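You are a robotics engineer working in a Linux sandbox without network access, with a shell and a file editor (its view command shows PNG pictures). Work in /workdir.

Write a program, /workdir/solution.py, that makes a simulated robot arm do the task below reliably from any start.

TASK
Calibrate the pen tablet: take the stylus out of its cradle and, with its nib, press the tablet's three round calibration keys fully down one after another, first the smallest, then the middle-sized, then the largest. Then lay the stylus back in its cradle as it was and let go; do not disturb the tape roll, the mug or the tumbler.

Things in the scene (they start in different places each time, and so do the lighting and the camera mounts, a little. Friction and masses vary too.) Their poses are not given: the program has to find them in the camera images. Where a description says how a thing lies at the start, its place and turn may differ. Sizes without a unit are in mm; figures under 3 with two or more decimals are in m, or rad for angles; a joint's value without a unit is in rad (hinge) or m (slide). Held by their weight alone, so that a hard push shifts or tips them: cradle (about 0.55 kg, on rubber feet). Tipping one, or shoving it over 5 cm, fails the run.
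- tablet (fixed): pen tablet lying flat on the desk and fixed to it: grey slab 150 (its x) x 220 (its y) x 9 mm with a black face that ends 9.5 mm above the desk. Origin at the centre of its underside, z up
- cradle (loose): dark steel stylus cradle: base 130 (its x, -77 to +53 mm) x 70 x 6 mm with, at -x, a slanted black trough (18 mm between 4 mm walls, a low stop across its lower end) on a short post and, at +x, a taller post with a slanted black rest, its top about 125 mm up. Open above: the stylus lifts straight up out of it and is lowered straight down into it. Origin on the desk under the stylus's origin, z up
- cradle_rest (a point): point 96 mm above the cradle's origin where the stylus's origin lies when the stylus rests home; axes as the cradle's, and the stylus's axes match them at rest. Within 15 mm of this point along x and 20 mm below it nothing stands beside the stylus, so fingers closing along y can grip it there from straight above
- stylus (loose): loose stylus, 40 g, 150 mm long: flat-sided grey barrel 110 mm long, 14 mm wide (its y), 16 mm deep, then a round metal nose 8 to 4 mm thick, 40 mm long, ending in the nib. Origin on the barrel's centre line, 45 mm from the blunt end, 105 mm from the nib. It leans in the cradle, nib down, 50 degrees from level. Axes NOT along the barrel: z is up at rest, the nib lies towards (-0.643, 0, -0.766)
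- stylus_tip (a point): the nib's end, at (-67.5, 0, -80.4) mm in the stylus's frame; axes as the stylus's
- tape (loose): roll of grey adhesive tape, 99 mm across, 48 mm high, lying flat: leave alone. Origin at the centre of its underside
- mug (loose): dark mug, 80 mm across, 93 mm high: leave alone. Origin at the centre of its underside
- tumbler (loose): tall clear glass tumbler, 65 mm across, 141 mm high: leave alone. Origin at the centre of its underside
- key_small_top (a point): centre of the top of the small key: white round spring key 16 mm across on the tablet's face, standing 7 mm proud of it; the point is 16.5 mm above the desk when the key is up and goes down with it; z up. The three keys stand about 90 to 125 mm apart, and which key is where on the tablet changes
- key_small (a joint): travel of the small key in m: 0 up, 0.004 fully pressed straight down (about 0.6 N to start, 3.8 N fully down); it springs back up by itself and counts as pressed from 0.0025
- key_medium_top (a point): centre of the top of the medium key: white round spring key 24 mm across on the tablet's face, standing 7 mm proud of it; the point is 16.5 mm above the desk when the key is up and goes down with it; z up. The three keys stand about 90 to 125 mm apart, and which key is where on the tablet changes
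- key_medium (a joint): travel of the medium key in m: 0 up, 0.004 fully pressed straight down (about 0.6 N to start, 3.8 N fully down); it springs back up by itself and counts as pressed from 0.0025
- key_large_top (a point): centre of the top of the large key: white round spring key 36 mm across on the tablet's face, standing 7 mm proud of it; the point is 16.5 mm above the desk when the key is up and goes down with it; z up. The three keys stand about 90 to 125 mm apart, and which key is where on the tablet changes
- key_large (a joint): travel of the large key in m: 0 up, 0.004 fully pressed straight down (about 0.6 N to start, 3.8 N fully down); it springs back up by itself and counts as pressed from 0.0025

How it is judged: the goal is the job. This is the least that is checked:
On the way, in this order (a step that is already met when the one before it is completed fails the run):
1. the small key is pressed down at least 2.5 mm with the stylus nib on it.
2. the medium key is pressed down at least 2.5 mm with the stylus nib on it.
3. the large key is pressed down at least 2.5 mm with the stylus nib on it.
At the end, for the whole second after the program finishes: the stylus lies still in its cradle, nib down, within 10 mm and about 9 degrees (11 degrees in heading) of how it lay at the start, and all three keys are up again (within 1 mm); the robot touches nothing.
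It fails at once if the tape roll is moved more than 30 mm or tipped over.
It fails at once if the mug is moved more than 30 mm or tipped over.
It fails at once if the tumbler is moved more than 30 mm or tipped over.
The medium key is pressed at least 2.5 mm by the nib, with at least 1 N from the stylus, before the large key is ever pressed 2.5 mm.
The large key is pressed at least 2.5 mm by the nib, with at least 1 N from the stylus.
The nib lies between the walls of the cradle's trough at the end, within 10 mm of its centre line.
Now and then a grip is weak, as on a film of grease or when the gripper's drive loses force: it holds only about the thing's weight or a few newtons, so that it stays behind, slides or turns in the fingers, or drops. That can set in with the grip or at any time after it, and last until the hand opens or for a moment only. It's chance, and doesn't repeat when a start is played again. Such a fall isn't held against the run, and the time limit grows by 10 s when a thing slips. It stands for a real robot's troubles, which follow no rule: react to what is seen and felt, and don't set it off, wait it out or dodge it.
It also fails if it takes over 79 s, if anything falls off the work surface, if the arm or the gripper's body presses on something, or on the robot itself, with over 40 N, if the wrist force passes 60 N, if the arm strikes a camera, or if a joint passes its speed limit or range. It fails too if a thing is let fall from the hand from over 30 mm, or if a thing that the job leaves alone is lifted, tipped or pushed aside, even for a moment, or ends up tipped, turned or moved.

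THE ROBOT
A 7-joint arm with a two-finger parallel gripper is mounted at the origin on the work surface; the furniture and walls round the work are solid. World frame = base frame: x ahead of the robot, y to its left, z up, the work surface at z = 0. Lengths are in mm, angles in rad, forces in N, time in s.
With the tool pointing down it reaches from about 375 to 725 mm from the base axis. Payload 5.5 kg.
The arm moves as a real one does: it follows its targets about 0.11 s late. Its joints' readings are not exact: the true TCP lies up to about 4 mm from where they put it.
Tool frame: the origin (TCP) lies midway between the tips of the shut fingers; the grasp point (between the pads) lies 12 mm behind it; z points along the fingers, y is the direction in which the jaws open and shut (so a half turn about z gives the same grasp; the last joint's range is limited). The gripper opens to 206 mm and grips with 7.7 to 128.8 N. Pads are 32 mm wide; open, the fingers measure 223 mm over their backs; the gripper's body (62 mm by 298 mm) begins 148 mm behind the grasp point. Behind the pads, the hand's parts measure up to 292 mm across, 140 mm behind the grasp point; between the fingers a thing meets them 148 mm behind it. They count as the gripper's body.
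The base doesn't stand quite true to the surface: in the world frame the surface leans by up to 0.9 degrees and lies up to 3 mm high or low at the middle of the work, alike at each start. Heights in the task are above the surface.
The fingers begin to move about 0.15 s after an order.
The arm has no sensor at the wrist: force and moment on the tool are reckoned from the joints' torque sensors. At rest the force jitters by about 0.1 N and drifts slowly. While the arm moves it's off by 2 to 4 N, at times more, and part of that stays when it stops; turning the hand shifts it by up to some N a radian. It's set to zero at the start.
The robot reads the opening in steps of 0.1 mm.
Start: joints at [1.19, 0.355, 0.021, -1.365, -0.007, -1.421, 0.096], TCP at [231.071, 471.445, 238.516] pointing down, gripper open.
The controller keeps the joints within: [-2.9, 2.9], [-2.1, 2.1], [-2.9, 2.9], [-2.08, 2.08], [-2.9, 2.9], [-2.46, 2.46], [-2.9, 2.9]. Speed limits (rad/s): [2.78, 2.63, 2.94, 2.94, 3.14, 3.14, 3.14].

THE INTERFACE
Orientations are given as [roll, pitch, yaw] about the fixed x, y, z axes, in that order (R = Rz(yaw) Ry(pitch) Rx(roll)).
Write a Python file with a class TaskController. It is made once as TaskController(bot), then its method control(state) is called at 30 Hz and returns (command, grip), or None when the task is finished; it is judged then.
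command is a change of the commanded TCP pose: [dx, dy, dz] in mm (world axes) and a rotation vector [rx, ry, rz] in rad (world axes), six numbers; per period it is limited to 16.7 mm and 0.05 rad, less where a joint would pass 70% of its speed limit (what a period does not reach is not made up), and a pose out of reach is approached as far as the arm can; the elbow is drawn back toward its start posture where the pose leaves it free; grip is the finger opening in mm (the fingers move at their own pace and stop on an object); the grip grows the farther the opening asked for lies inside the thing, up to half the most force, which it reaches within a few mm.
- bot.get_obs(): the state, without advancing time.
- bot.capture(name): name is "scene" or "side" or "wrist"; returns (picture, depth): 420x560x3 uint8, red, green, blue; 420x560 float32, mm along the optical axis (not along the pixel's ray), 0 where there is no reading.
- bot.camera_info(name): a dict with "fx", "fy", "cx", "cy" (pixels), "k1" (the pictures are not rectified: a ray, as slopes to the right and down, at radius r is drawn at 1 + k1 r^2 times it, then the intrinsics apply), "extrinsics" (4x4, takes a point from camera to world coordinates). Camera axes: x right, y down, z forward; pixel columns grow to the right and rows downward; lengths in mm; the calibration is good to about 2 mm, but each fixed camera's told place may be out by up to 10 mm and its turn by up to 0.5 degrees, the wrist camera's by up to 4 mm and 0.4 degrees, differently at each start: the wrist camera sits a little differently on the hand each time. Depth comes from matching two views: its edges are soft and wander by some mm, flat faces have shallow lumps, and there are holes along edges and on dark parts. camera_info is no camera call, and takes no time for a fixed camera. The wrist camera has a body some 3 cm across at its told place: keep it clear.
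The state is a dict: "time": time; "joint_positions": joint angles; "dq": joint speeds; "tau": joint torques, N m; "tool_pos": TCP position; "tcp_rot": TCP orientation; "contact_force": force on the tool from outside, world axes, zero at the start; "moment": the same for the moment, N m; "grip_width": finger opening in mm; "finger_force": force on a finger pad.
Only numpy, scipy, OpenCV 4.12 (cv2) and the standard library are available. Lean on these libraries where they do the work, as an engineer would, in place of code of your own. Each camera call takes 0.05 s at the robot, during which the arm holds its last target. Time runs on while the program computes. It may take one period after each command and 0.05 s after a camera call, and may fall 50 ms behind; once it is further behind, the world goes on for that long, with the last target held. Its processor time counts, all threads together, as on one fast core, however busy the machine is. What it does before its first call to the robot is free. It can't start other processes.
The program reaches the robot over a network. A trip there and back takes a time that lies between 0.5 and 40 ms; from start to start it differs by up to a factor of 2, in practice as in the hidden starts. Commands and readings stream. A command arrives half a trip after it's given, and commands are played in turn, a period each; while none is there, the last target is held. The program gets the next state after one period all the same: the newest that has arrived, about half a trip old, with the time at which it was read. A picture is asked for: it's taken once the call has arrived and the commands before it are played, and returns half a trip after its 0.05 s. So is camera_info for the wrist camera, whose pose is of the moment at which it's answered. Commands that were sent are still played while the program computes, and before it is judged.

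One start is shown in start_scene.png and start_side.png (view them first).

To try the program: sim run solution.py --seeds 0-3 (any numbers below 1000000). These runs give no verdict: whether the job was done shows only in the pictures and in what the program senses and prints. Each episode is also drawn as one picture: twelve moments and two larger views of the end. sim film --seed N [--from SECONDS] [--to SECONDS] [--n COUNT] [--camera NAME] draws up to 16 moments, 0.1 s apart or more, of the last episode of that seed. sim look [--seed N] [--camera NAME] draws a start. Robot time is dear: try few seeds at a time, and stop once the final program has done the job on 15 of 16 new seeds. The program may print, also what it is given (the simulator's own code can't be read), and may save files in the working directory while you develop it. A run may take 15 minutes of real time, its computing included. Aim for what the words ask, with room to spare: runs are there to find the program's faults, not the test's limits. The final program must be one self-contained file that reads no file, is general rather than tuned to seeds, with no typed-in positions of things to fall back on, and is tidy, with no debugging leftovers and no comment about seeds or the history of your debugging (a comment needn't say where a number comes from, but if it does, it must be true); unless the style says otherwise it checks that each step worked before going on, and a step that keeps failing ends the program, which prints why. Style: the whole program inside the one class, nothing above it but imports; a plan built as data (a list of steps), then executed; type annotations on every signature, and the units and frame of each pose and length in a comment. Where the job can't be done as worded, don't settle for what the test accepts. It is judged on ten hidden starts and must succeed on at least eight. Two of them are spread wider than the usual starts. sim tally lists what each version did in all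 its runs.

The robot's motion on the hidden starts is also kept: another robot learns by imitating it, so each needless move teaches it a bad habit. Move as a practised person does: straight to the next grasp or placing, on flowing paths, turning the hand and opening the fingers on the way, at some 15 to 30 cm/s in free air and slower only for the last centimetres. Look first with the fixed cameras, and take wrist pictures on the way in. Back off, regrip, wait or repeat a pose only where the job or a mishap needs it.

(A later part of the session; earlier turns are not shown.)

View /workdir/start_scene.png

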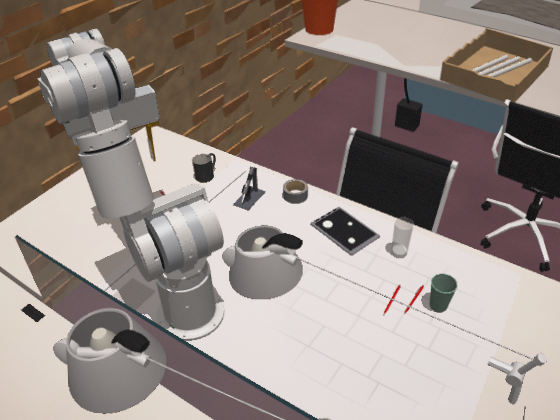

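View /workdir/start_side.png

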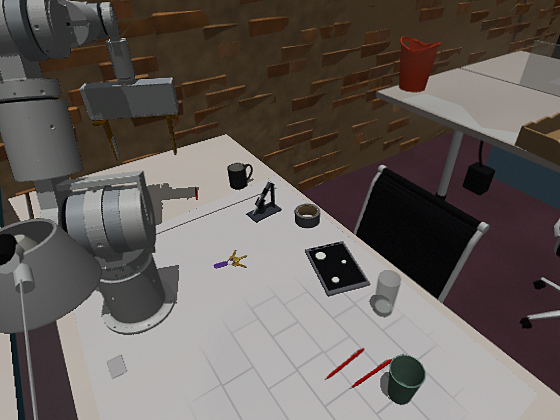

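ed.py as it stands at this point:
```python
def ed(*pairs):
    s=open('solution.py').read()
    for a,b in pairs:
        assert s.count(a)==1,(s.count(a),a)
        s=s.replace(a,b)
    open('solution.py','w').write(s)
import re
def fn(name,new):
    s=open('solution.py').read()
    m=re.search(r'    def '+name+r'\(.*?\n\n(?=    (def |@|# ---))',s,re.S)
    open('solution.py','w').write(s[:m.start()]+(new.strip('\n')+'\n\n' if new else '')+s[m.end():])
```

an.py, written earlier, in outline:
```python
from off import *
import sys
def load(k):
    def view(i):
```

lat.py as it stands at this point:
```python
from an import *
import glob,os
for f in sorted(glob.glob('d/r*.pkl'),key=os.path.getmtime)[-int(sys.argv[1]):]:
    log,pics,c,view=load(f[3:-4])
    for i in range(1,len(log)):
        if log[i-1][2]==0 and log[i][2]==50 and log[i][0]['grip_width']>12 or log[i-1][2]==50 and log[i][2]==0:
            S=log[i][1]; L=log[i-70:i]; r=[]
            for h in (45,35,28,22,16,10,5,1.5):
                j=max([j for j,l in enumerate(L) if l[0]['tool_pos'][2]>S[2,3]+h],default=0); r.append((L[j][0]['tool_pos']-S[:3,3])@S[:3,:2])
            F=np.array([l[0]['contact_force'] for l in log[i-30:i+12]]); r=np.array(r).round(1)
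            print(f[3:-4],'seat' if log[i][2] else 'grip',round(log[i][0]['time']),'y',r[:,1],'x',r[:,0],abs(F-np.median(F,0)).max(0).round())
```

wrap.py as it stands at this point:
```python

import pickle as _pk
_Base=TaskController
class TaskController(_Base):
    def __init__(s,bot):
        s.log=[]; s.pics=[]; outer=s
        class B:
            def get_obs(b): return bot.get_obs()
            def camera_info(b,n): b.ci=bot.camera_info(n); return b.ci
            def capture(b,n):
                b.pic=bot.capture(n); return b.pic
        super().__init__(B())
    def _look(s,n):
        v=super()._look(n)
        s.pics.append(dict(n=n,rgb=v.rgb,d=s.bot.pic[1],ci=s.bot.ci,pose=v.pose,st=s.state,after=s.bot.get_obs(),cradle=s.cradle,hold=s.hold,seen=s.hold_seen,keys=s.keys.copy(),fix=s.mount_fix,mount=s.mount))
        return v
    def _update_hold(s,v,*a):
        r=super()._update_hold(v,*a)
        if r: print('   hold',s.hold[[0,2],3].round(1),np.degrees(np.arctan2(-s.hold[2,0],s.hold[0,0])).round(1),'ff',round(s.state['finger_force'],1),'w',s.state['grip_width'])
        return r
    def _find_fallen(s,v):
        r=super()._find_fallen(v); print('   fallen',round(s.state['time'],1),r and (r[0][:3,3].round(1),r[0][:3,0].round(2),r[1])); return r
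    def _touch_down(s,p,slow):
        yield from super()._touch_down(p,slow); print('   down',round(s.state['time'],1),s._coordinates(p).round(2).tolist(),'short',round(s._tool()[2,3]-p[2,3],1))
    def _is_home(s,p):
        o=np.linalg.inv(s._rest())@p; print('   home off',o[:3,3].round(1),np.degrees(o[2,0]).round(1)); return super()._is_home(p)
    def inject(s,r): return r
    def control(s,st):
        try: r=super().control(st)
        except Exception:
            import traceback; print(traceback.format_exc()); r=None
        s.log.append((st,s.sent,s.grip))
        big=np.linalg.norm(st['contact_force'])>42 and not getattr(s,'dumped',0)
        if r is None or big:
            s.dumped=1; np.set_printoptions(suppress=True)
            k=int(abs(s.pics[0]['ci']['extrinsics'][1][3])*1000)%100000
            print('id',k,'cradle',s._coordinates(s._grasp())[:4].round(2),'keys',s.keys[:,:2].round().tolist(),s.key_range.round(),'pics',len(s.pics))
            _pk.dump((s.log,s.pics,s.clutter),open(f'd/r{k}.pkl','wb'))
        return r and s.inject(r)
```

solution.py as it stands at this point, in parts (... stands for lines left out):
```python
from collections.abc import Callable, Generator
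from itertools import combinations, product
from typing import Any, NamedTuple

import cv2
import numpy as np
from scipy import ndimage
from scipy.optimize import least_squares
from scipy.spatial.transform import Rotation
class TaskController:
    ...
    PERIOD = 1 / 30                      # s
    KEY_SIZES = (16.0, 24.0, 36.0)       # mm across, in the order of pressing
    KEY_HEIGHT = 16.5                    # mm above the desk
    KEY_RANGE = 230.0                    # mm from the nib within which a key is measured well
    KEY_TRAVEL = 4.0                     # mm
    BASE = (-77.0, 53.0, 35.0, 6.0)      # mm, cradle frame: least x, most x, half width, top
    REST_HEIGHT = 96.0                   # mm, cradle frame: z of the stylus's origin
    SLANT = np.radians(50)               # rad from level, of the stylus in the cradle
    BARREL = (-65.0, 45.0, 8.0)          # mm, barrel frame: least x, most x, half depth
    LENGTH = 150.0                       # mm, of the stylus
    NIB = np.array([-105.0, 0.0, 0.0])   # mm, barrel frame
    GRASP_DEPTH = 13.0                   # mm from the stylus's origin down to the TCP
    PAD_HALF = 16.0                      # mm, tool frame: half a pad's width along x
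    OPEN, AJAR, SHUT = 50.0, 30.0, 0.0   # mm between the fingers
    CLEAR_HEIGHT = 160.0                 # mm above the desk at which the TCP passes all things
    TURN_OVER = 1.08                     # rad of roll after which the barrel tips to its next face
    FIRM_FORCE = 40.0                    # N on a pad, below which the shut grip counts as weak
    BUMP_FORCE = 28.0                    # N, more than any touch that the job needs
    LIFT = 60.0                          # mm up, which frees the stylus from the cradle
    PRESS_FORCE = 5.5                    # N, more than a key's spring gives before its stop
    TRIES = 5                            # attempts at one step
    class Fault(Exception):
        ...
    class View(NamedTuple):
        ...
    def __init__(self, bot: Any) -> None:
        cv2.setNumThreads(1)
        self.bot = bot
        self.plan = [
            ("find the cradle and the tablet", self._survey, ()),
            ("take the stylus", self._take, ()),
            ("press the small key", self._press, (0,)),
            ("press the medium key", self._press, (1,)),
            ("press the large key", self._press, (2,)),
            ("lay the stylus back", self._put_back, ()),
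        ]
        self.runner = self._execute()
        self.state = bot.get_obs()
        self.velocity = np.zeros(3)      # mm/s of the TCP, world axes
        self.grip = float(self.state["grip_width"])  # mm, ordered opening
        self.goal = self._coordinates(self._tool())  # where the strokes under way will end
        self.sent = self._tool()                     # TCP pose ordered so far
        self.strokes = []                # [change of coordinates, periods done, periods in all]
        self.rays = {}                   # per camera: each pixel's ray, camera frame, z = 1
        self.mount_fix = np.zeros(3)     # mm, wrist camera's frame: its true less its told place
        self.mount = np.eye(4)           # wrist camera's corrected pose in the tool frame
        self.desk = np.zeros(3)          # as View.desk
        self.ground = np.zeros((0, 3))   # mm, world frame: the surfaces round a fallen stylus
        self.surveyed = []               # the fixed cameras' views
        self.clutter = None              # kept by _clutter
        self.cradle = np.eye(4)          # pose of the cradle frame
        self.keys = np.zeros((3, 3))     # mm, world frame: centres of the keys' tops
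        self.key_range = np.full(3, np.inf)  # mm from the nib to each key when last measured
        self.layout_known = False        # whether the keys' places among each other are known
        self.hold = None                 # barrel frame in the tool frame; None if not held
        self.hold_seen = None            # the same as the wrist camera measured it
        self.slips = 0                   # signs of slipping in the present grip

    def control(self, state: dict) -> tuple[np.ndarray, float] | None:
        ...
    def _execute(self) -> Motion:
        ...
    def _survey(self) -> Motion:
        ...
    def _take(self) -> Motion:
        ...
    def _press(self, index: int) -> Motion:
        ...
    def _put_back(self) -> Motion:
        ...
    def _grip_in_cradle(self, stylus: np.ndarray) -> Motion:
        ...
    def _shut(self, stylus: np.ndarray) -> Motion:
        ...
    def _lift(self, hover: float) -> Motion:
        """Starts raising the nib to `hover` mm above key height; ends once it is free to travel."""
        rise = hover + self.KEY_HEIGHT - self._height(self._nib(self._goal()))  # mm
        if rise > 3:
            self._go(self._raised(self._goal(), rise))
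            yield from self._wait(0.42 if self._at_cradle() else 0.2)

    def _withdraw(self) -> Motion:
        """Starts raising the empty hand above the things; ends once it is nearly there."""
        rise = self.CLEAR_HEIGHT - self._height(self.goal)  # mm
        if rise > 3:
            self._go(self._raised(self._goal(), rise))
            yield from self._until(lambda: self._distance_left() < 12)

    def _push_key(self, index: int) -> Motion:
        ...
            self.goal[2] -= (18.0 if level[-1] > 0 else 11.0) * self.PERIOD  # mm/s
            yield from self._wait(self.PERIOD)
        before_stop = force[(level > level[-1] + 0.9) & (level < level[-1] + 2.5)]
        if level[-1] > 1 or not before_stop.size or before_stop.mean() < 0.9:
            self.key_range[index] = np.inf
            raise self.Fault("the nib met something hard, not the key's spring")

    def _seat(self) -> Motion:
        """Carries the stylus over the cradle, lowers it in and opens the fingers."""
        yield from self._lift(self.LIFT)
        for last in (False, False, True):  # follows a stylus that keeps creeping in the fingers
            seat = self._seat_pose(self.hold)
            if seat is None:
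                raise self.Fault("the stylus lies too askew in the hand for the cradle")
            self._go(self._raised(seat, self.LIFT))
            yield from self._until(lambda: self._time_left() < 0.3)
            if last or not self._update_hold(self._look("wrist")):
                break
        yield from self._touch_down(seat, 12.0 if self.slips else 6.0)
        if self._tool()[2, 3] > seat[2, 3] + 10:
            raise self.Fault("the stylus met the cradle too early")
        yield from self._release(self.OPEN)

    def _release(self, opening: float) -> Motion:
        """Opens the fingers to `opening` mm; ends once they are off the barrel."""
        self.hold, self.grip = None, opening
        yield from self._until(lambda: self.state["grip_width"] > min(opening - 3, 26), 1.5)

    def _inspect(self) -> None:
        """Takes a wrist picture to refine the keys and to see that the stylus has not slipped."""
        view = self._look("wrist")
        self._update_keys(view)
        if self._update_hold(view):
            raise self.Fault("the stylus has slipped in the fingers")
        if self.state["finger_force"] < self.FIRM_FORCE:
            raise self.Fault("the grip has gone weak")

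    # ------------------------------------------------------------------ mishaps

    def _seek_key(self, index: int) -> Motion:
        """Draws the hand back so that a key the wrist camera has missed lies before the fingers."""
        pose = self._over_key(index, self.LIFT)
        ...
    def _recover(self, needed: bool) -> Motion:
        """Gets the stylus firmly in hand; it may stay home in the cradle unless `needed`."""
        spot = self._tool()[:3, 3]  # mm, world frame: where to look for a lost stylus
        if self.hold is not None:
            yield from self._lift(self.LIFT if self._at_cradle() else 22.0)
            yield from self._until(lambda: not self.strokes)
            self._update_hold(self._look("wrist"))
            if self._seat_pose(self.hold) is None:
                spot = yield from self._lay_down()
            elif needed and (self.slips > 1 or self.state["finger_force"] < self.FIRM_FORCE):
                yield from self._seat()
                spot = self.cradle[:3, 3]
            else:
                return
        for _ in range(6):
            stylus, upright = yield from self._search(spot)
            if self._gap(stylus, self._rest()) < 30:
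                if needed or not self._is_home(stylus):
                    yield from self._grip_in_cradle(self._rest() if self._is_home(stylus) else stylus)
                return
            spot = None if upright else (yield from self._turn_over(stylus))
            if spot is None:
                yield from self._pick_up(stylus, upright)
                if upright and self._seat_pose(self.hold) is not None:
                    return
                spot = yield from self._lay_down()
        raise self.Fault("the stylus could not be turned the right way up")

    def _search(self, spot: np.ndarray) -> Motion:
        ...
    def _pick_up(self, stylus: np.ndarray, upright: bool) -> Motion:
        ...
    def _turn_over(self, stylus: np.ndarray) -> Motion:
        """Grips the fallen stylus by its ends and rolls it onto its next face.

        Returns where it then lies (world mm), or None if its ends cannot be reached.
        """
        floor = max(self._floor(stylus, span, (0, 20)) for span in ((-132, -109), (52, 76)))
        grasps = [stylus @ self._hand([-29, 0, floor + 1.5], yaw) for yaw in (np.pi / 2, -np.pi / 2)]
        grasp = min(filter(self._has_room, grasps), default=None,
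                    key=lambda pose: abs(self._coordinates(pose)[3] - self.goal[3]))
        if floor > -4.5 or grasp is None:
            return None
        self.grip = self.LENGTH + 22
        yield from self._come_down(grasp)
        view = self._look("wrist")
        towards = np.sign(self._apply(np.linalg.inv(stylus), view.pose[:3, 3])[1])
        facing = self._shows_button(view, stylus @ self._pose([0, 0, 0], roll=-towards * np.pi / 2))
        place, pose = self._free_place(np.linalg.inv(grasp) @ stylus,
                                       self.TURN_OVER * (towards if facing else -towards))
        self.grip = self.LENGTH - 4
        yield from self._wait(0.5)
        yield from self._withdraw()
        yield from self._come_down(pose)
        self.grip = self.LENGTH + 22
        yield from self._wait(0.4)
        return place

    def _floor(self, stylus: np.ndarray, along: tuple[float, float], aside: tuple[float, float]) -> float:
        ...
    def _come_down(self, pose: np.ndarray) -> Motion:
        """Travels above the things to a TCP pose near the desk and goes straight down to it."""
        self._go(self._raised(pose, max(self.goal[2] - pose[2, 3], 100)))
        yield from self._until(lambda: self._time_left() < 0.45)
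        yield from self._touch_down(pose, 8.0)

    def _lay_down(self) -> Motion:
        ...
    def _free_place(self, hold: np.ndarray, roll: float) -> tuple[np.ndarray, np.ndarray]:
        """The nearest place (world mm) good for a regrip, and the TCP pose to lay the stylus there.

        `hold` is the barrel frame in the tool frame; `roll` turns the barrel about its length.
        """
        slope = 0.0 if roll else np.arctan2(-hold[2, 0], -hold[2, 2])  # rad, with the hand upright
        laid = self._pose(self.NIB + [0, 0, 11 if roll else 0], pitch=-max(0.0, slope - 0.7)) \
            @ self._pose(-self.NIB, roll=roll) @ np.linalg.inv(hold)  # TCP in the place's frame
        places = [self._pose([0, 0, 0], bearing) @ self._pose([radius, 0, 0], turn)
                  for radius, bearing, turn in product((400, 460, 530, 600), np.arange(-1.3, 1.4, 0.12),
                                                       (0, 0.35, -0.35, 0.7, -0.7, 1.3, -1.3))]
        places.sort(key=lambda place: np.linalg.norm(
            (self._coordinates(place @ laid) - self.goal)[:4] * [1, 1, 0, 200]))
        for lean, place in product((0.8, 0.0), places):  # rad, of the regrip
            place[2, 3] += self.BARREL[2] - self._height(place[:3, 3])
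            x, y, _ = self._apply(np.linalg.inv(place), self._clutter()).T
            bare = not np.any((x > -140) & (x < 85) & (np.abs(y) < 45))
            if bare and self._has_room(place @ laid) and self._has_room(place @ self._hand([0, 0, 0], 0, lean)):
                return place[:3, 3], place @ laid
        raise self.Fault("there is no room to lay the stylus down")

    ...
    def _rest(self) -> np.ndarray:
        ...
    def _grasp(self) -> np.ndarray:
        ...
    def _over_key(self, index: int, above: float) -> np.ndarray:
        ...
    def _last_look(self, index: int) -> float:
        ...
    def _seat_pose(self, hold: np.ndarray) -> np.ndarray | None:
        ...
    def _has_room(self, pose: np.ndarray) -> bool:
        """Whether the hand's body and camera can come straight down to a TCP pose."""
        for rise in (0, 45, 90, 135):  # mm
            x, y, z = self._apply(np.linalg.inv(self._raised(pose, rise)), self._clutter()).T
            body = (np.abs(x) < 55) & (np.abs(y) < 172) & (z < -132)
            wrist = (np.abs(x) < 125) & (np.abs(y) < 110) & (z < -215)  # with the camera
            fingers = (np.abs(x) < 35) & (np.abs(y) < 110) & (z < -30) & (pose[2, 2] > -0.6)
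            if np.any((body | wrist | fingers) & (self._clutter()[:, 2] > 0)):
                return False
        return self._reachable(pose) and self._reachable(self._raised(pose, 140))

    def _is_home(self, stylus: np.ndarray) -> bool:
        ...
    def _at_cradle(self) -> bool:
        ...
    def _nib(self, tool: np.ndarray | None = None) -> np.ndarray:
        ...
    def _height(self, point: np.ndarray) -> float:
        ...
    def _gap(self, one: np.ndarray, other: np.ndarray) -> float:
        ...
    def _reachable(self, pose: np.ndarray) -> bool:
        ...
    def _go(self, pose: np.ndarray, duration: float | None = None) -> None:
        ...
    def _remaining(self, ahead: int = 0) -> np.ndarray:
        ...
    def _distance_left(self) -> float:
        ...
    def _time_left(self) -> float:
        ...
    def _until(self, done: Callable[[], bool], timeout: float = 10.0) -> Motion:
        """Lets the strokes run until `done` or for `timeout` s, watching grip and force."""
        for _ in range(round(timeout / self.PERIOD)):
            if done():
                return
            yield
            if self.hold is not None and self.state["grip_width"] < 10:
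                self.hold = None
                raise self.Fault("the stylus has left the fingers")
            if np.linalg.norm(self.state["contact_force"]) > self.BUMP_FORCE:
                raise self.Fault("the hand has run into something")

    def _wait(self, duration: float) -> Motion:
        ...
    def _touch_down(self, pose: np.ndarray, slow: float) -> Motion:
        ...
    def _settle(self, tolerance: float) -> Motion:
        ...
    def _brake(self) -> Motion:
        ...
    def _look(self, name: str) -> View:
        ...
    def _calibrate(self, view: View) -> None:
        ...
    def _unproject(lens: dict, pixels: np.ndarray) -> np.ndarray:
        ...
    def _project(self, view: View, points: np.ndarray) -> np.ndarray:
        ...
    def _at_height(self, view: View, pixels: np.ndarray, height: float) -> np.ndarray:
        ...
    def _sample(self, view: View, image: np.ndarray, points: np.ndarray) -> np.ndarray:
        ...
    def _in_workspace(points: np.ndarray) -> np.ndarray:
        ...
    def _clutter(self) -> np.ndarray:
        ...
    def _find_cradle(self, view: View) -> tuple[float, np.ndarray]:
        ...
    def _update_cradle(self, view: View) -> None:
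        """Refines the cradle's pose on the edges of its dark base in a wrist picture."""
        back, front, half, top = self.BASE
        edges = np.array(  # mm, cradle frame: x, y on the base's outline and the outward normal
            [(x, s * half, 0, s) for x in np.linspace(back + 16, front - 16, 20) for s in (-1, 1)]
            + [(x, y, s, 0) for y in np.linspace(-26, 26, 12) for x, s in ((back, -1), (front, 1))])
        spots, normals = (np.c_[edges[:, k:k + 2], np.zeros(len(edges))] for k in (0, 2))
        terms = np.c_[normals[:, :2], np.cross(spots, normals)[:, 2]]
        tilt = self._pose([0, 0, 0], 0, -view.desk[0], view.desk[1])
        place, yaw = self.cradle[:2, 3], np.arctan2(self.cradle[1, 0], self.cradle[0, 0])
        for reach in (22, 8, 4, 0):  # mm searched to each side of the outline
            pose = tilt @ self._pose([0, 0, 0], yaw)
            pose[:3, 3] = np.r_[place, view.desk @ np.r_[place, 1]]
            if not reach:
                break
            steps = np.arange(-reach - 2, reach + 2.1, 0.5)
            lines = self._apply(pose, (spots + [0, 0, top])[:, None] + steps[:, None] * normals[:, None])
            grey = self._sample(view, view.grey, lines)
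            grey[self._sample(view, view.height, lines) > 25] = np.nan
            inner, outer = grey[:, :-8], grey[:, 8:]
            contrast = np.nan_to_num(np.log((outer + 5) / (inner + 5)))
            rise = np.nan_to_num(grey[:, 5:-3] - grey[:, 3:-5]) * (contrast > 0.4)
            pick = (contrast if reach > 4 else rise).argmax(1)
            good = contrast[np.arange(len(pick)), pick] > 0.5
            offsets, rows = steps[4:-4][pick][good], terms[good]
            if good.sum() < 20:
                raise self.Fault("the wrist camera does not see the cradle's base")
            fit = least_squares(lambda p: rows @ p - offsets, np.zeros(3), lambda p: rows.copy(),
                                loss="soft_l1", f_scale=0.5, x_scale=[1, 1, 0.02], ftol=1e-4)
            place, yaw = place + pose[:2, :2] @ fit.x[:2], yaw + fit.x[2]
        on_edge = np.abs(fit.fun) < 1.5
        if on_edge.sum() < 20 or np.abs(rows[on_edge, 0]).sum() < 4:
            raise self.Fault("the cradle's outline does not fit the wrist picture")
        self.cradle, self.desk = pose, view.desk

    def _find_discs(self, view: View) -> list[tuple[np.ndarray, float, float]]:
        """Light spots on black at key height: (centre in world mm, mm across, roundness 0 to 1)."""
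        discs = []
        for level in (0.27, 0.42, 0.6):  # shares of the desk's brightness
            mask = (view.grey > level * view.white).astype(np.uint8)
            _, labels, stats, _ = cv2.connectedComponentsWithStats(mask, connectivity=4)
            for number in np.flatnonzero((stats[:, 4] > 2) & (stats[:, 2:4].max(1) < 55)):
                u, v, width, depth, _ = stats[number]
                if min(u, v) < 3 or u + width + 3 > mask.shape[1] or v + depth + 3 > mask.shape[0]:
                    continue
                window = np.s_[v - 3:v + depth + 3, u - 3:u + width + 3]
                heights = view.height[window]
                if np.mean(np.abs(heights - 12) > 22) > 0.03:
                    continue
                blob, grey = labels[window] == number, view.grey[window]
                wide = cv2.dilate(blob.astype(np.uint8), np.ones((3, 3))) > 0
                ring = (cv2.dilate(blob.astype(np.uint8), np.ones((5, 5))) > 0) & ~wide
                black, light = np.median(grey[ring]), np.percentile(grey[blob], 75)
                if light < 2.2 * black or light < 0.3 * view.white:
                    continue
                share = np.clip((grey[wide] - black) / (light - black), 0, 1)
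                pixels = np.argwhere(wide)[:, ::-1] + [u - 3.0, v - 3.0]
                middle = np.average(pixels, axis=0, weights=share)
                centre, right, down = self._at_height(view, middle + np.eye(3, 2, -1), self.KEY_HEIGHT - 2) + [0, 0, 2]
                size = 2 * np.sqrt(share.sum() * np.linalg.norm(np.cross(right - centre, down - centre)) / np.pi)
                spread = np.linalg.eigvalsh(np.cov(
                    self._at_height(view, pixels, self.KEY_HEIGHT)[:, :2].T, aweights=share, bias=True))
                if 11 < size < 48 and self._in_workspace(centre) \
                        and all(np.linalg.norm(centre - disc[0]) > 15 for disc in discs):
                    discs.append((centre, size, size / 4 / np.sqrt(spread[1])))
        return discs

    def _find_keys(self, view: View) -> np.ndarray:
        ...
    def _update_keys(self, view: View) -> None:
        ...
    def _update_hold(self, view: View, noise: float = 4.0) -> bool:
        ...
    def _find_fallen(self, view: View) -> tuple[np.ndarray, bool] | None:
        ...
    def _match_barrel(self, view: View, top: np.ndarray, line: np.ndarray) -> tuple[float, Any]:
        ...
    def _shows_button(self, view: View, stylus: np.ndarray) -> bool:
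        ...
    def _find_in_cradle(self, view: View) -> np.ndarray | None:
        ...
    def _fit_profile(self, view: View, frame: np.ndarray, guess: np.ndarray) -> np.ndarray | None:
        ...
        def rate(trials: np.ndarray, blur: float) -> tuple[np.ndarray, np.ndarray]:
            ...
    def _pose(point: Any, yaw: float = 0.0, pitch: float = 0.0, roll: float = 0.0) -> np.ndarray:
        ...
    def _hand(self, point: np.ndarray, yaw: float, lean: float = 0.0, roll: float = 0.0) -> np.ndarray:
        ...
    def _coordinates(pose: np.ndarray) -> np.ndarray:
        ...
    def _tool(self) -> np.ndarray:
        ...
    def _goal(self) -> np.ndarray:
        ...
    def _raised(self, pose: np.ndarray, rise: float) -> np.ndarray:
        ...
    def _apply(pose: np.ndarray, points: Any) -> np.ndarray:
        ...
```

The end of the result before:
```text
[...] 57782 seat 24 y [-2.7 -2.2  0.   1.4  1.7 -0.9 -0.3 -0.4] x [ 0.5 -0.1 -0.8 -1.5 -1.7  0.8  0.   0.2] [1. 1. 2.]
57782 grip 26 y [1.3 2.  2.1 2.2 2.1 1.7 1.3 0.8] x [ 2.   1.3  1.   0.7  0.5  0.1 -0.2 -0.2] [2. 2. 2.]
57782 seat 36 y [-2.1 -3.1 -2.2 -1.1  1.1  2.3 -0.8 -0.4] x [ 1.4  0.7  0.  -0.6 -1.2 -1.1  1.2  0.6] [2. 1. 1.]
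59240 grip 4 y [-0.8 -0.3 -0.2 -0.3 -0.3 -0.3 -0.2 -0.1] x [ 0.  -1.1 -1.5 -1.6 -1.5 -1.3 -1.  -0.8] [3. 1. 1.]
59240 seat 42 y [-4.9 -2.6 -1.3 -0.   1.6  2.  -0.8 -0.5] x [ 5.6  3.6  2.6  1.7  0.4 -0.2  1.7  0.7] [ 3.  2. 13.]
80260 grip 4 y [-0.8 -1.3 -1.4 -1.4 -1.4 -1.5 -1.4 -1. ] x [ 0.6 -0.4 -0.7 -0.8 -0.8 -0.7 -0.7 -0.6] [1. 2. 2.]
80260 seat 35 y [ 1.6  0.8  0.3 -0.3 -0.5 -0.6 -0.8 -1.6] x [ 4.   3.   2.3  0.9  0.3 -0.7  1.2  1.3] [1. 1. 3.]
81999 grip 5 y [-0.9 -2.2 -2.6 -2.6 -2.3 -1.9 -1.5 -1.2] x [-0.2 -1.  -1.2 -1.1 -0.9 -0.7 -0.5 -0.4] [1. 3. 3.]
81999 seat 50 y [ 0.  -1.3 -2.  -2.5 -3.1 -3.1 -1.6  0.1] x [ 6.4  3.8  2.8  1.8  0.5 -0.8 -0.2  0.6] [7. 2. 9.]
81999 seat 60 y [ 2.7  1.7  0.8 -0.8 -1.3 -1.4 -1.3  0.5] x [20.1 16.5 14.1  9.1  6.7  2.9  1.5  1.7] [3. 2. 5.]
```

```bash
cd /workdir; cat > e4.py <<'E'
from ed import *
fn('_seat','''
    def _seat(self) -> Motion:
        """Carries the stylus over the cradle, lines it up, lowers it in and opens the fingers."""
        entry = 38.0  # mm above home, with the barrel still above the trough's walls
        seat = self._seat_pose(self.hold)
        if seat is not None and np.linalg.norm(seat[:2, 3] - self.goal[:2]) > 8:
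            yield from self._lift(self.LIFT)
            self._go(self._raised(seat, self.LIFT))
            yield from self._until(lambda: self._time_left() < 0.4)
            self._go(self._raised(seat, entry), 0.6)
        for _ in range(3):  # follows a stylus that creeps in the fingers
            yield from self._settle(3.0)
            view = self._look("wrist")
            moved = self._update_hold(view)
            with suppress(self.Fault):  # a leaning hand may hide the cradle's base
                self._update_cradle(view)
            seat = self._seat_pose(self.hold)
            if seat is None:
                raise self.Fault("the stylus lies too askew in the hand for the cradle")
            self._go(self._raised(seat, entry if moved else max(self.goal[2] - seat[2, 3], 0.0)))
            if not moved:
                break
        slow = min(10.0 if self.slips else 5.0, self.goal[2] - seat[2, 3])  # mm
        yield from self._touch_down(seat, slow, 1.2)
        if self._tool()[2, 3] > seat[2, 3] + 8:
            yield from self._lift(entry)
            yield from self._settle(3.0)
            raise self.Fault("the stylus met the cradle too early")
        yield from self._release(self.OPEN)
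''')
fn('_touch_down','''
    def _touch_down(self, pose: np.ndarray, slow: float, duration: float) -> Motion:
        """Goes in `duration` s to `slow` mm above a TCP pose and creeps on; stops at a touch."""
        self._go(self._raised(pose, slow), duration)
        forces = []  # N, upward
        while self._tool()[2, 3] > pose[2, 3] + 1 and len(forces) * self.PERIOD < duration + 2:
            forces.append(self.state["contact_force"][2])
            if forces[-1] > np.median(forces[-15:]) + 4 + abs(self.velocity[2]) / 30:
                self.goal, self.strokes = self.goal - self._remaining(), []
                self.goal[2] += np.clip(self._tool()[2, 3] + 0.7 - self.goal[2], 0, 15)
                break
            if self._time_left() < 0.2:
                self.goal[2] = max(pose[2, 3], self.goal[2] - 16 * self.PERIOD)  # mm/s
            yield from self._wait(self.PERIOD)
''')
ed(("from itertools","from contextlib import suppress\nfrom itertools"),
("""        yield from self._touch_down(pose, 8.0)
""","""        yield from self._touch_down(pose, 8.0, 1.4)
        self.goal[2] = max(self.goal[2], self._tool()[2, 3])
        if self.goal[2] > pose[2, 3] + 15:
            raise self.Fault("something is in the way down to the desk")
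"""),
("""        if self.state["finger_force"] < self.FIRM_FORCE:
            raise self.Fault("the grip has gone weak")
""",""),
("""                raise self.Fault("the stylus has left the fingers")
""","""                raise self.Fault("the stylus has left the fingers")
            was_firm, self.firm = self.firm, self.state["finger_force"] > self.FIRM_FORCE
            if self.hold is not None and self.grip == self.SHUT and was_firm and not self.firm:
                raise self.Fault("the grip has gone weak")
"""),
("        self.slips = 0                   #","        self.firm = False                # whether the pads pressed firmly a period ago\n        self.slips = 0                   #"),
("""            self._go(self._raised(self._goal(), rise))
            yield from self._wait(0.42 if self._at_cradle() else 0.2)""","""            self._go(self._raised(self._goal(), rise), np.sqrt(rise / 85))
            yield from self._wait(0.52 if self._at_cradle() else 0.25)"""),
("""            yield from self._lift(self.LIFT if self._at_cradle() else 22.0)
            yield from self._until(lambda: not self.strokes)
            self._update_hold(self._look("wrist"))
""","""            if not self._at_cradle():
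                yield from self._lift(22.0)
                yield from self._until(lambda: not self.strokes)
            self._update_hold(self._look("wrist"))
"""),
("(contrast > 0.4)","(contrast > 0.25)"),("pick] > 0.5","pick] > 0.3"),("light < 2.2 * black","light < 1.7 * black"),("(0.27, 0.42, 0.6)","(0.27, 0.42, 0.58, 0.75)"),
("""        place, pose = self._free_place(np.linalg.inv(grasp) @ stylus,
                                       self.TURN_OVER * (towards if facing else -towards))
""","""        roll = self.TURN_OVER * (towards if facing else -towards)
        try:
            place, pose = self._free_place(np.linalg.inv(grasp) @ stylus, roll)
        except self.Fault:
            place, pose = self._free_place(np.linalg.inv(grasp) @ stylus, -roll)
"""),
("wrist = (np.abs(x) < 125) & (np.abs(y) < 110) & (z < -215)  # with the camera","wrist = (x > -75) & (x < 120) & (np.abs(y) < 75) & (z < -215)  # with the camera\n            wrist |= (np.hypot(x, y) < 130) & (z < -330)"),
("(0, 0.35, -0.35, 0.7, -0.7, 1.3, -1.3))]","(0, 0.35, -0.35, 0.7, -0.7, 1.3, -1.3, 2.9, -2.9))]"),
("(np.abs(y) < 45))","(np.abs(y) < 38))"),
)
E
python3 e4.py; sed -i 's/def _touch_down(s,p,slow)/def _touch_down(s,p,*a)/; s/_touch_down(p,slow)/_touch_down(p,*a)/' wrap.py
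cat > v12.py <<'E'
from an import *
import glob
for f in sorted(glob.glob('d/r*.pkl')):
    log,pics,c,view=load(f[3:-4]); c.clutter=None; c.surveyed=[view(0),view(1)]; c.desk=c.surveyed[0].desk; r=[]; t=time.time()
    for g,roll in ((c._hand([-10,0,-6],0),0),(c._hand([-29,0,-6],np.pi/2),1.08),(c._hand([-29,0,-6],np.pi/2),-1.08),(c._hand([-29,0,-6],-np.pi/2),1.08),(c._hand([-29,0,-6],-np.pi/2),-1.08)):
        c.goal=c._coordinates(c._pose([550,0,10])@g)
        try: p,pose=c._free_place(np.linalg.inv(g),roll); r.append(p[:2].round().tolist())
        except T.Fault as e: r.append(None)
    print(f,r,round(time.time()-t,1),[round(c._find_cradle(v)[0],2) for v in c.surveyed],[len(c._find_keys(v)) for v in c.surveyed])
E
python3 v12.py; cat solution.py wrap.py > dev.py; sim run dev.py --seeds 10-15 | grep -v drawn; python3 lat.py 6 | grep seat
```

```text
d/r57782.pkl [[455.0, 64.0], [225.0, -401.0], [387.0, 103.0], [455.0, 64.0], [391.0, 357.0]] 0.6 [0.8, 0.75] [3, 0]
d/r59127.pkl [[460.0, 9.0], [300.0, 349.0], [396.0, 56.0], [396.0, 56.0], [391.0, 357.0]] 0.6 [0.75, 0.55] [3, 3]
d/r59240.pkl [[455.0, 64.0], [271.0, -371.0], [295.0, 270.0], [390.0, -87.0], [391.0, 357.0]] 0.6 [0.84, 0.86] [3, 3]
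d/r61679.pkl [[512.0, 136.0], [105.0, 448.0], [371.0, 148.0], [306.0, -258.0], [334.0, 498.0]] 0.6 [0.71, 0.72] [3, 2]
d/r62328.pkl [[404.0, 221.0], [404.0, 221.0], [396.0, 56.0], [396.0, 56.0], [182.0, 498.0]] 0.6 [0.7, 0.58] [3, 3]
d/r63501.pkl [[445.0, 118.0], [225.0, -401.0], [335.0, -219.0], [445.0, 118.0], [502.0, -329.0]] 0.6 [0.9, 0.88] [3, 1]
d/r65041.pkl [[460.0, 9.0], [460.0, 9.0], [434.0, -153.0], [460.0, 9.0], [538.0, -266.0]] 0.5 [0.77, 0.75] [3, 3]
d/r69611.pkl [[314.0, -336.0], [225.0, -401.0], [137.0, 376.0], [225.0, -401.0], [334.0, 498.0]] 0.7 [0.81, 0.59] [3, 2]
d/r80260.pkl [[434.0, -153.0], [225.0, -401.0], [351.0, 192.0], [434.0, -153.0], [334.0, 498.0]] 0.6 [0.75, 0.65] [3, 3]
d/r81999.pkl [[427.0, 171.0], [404.0, 221.0], [371.0, 148.0], [371.0, 148.0], [431.0, 308.0]] 0.6 [0.9, 0.84] [3, 3]
seed 10: ran (18.06 s, 0.15 s of it while the program computed)
  peaks (forces smoothed over 0.04 s; joint_speed as a share of its limit): {'wrist_N': 12.81, 'joint_speed': 0.23}
  printed:
    0.3 s, find the cradle and the tablet: done
    4.2 s, take the stylus: done
    7.5 s, press the small key: done
    9.6 s, press the medium key: done
    11.8 s, press the large key: done
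       down 15.5 [573.57, 91.11, 81.14, 0.24, 0.0, 0.0] short 0.9
       home off [ 0.8 -0.   1. ] -1.1
    16.6 s, lay the stylus back: done
    id 39829 cradle [573.46  91.07  82.2    0.24] keys [[561.0, -199.0], [518.0, -136.0], [490.0, -248.0]] [ 80.   4. 116.] pics 11
seed 11: ran (21.17 s, 0.08 s of it while the program computed)
  peaks (forces smoothed over 0.04 s; joint_speed as a share of its limit): {'wrist_N': 13.2, 'joint_speed': 0.27}
  printed:
    0.3 s, find the cradle and the tablet: done
    3.8 s, take the stylus: done
    8.9 s, press the small key: done
    11.2 s, press the medium key: done
    13.6 s, press the large key: done
       down 18.7 [470.54, 289.28, 83.52, -0.26, 0.0, -0.0] short 0.9
       home off [ 1.  0. -0.] -0.9
    19.8 s, lay the stylus back: done
    id 66652 cradle [470.29 289.39  84.37  -0.26] keys [[463.0, -301.0], [464.0, -205.0], [361.0, -295.0]] [ 97.   3. 135.] pics 11
seed 12: ran (21.06 s, 0.18 s of it while the program computed)
  peaks (forces smoothed over 0.04 s; joint_speed as a share of its limit): {'wrist_N': 11.57, 'joint_speed': 0.3}
  printed:
    0.3 s, find the cradle and the tablet: done
    5.1 s, take the stylus: done
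    9.6 s, press the small key: done
    11.9 s, press the medium key: done
    14.2 s, press the large key: done
       down 18.6 [445.95, -202.91, 84.49, -0.27, 0.0, -0.0] short 0.9
       home off [1.  0.  0.8] 0.3
    19.6 s, lay the stylus back: done
    id 72886 cradle [ 445.61 -202.8    84.44   -0.27] keys [[565.0, 260.0], [551.0, 133.0], [630.0, 197.0]] [129.   4. 105.] pics 11
seed 13: ran (18.12 s, 0.08 s of it while the program computed)
  peaks (forces smoothed over 0.04 s; joint_speed as a share of its limit): {'wrist_N': 12.46, 'joint_speed': 0.26}
  printed:
    0.3 s, find the cradle and the tablet: done
    4.7 s, take the stylus: done
    7.9 s, press the small key: done
    9.9 s, press the medium key: done
    12.1 s, press the large key: done
       down 15.7 [525.54, -76.24, 83.45, -0.35, 0.0, -0.0] short 0.9
       home off [0.5 0.  1.5] -0.9
    16.7 s, lay the stylus back: done
    id 81302 cradle [525.37 -76.14  83.83  -0.35] keys [[507.0, 144.0], [567.0, 208.0], [492.0, 259.0]] [  3.  90. 116.] pics 11
seed 14: ran (22.52 s, 0.12 s of it while the program computed)
  peaks (forces smoothed over 0.04 s; joint_speed as a share of its limit): {'wrist_N': 10.44, 'joint_speed': 0.32}
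  printed:
    0.3 s, find the cradle and the tablet: done
    5.4 s, take the stylus: done
    5.7 s, press the small key: the grip has gone weak
       hold [  0.4 -10.2] 52.5 ff 64.4 w 13.696
    10.7 s, press the small key: done
    12.9 s, press the medium key: done
    15.1 s, press the large key: done
       down 20.1 [459.61, -245.94, 84.15, 0.15, 0.05, 0.0] short 0.9
       home off [0.5 0.  1.5] -0.3
    21.1 s, lay the stylus back: done
    id 49168 cradle [ 459.87 -245.84   80.58    0.15] keys [[557.0, 262.0], [567.0, 139.0], [626.0, 208.0]] [128.   6.  98.] pics 12
seed 15: ran (18.58 s, 0.57 s of it while the program computed)
  peaks (forces smoothed over 0.04 s; joint_speed as a share of its limit): {'wrist_N': 6.6, 'joint_speed': 0.21}
  printed:
    0.3 s, find the cradle and the tablet: done
    3.9 s, take the stylus: done
       hold [  0.4 -14.3] 49.1 ff 64.0 w 13.696
    4.8 s, press the small key: the stylus has slipped in the fingers
       hold [  0.4 -14.3] 49.1 ff 64.0 w 13.696
       hold [  0.4 -14.3] 49.1 ff 64.0 w 13.696
       hold [  0.4 -14.3] 49.1 ff 64.0 w 13.696
       hold [  0.4 -14.3] 49.1 ff 64.0 w 13.696
       down 8.1 [506.31, 117.33, 85.98, -0.12, 0.0, -0.0] short 19.4
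    8.7 s, press the small key: the stylus met the cradle too early
       hold [  0.4 -14.3] 49.1 ff 64.0 w 13.696
       hold [  0.4 -14.3] 49.1 ff 64.0 w 13.696
       hold [  0.4 -14.3] 49.1 ff 64.0 w 13.696
       hold [  0.4 -14.3] 49.1 ff 64.0 w 13.696
       down 10.9 [508.06, 117.12, 86.0, -0.13, 0.0, -0.0] short 18.8
    11.6 s, press the small key: the stylus met the cradle too early
       hold [  0.4 -14.3] 49.1 ff 64.0 w 13.696
       hold [  0.4 -14.3] 49.1 ff 64.0 w 13.696
       hold [  0.4 -14.3] 49.1 ff 64.0 w 13.696
       hold [  0.4 -14.3] 49.1 ff 64.0 w 13.696
       down 13.8 [509.2, 116.94, 86.02, -0.13, 0.0, -0.0] short 18.7
    14.3 s, press the small key: the stylus met the cradle too early
       hold [  0.4 -14.3] 49.1 ff 64.0 w 13.696
       hold [  0.4 -14.3] 49.1 ff 64.0 w 13.696
       hold [  0.4 -14.3] 49.1 ff 64.0 w 13.696
       hold [  0.4 -14.3] 49.1 ff 64.0 w 13.696
       down 16.5 [511.07, 116.69, 85.98, -0.13, 0.0, -0.0] short 18.7
    17.0 s, press the small key: the stylus met the cradle too early
    Stopped: could not press the small key in 5 tries
    id 78234 cradle [510.82 116.76  86.55  -0.14] keys [[669.0, -64.0], [618.0, -138.0], [602.0, -10.0]] [296. 317. 210.] pics 22
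6 run
39829 seat 16 y [-2.6  0.1  0.  -0.2 -0.3 -0.3 -0.3 -0.3] x [ 2.1  2.1  2.1  0.6 -0.1  0.   0.4  0.4] [1. 1. 1.]
81302 seat 16 y [-1.1 -0.5 -0.8 -0.9 -0.8 -0.4 -0.5 -0.5] x [ 0.1  1.6  0.5 -0.3 -0.5 -0.3  0.1  0.2] [1. 2. 1.]
72886 seat 19 y [-1.4  1.2  0.6  0.1  0.2 -0.  -0.3 -0.3] x [ 0.6  1.5  0.5 -0.2 -0.3 -0.3  0.1  0.3] [1. 1. 1.]
66652 seat 19 y [-0.2 -0.2 -2.5 -1.1 -0.2 -0.1 -0.5 -0.5] x [ 2.9  0.5  1.8  0.8 -0.  -0.1  0.2  0.2] [1. 1. 1.]
49168 seat 20 y [-1.5  0.7 -0.7 -1.  -0.7 -0.3 -0.3 -0.3] x [-1.8 -0.3 -0.3 -0.7 -0.7 -0.1  0.   0.2] [1. 1. 1.]
```

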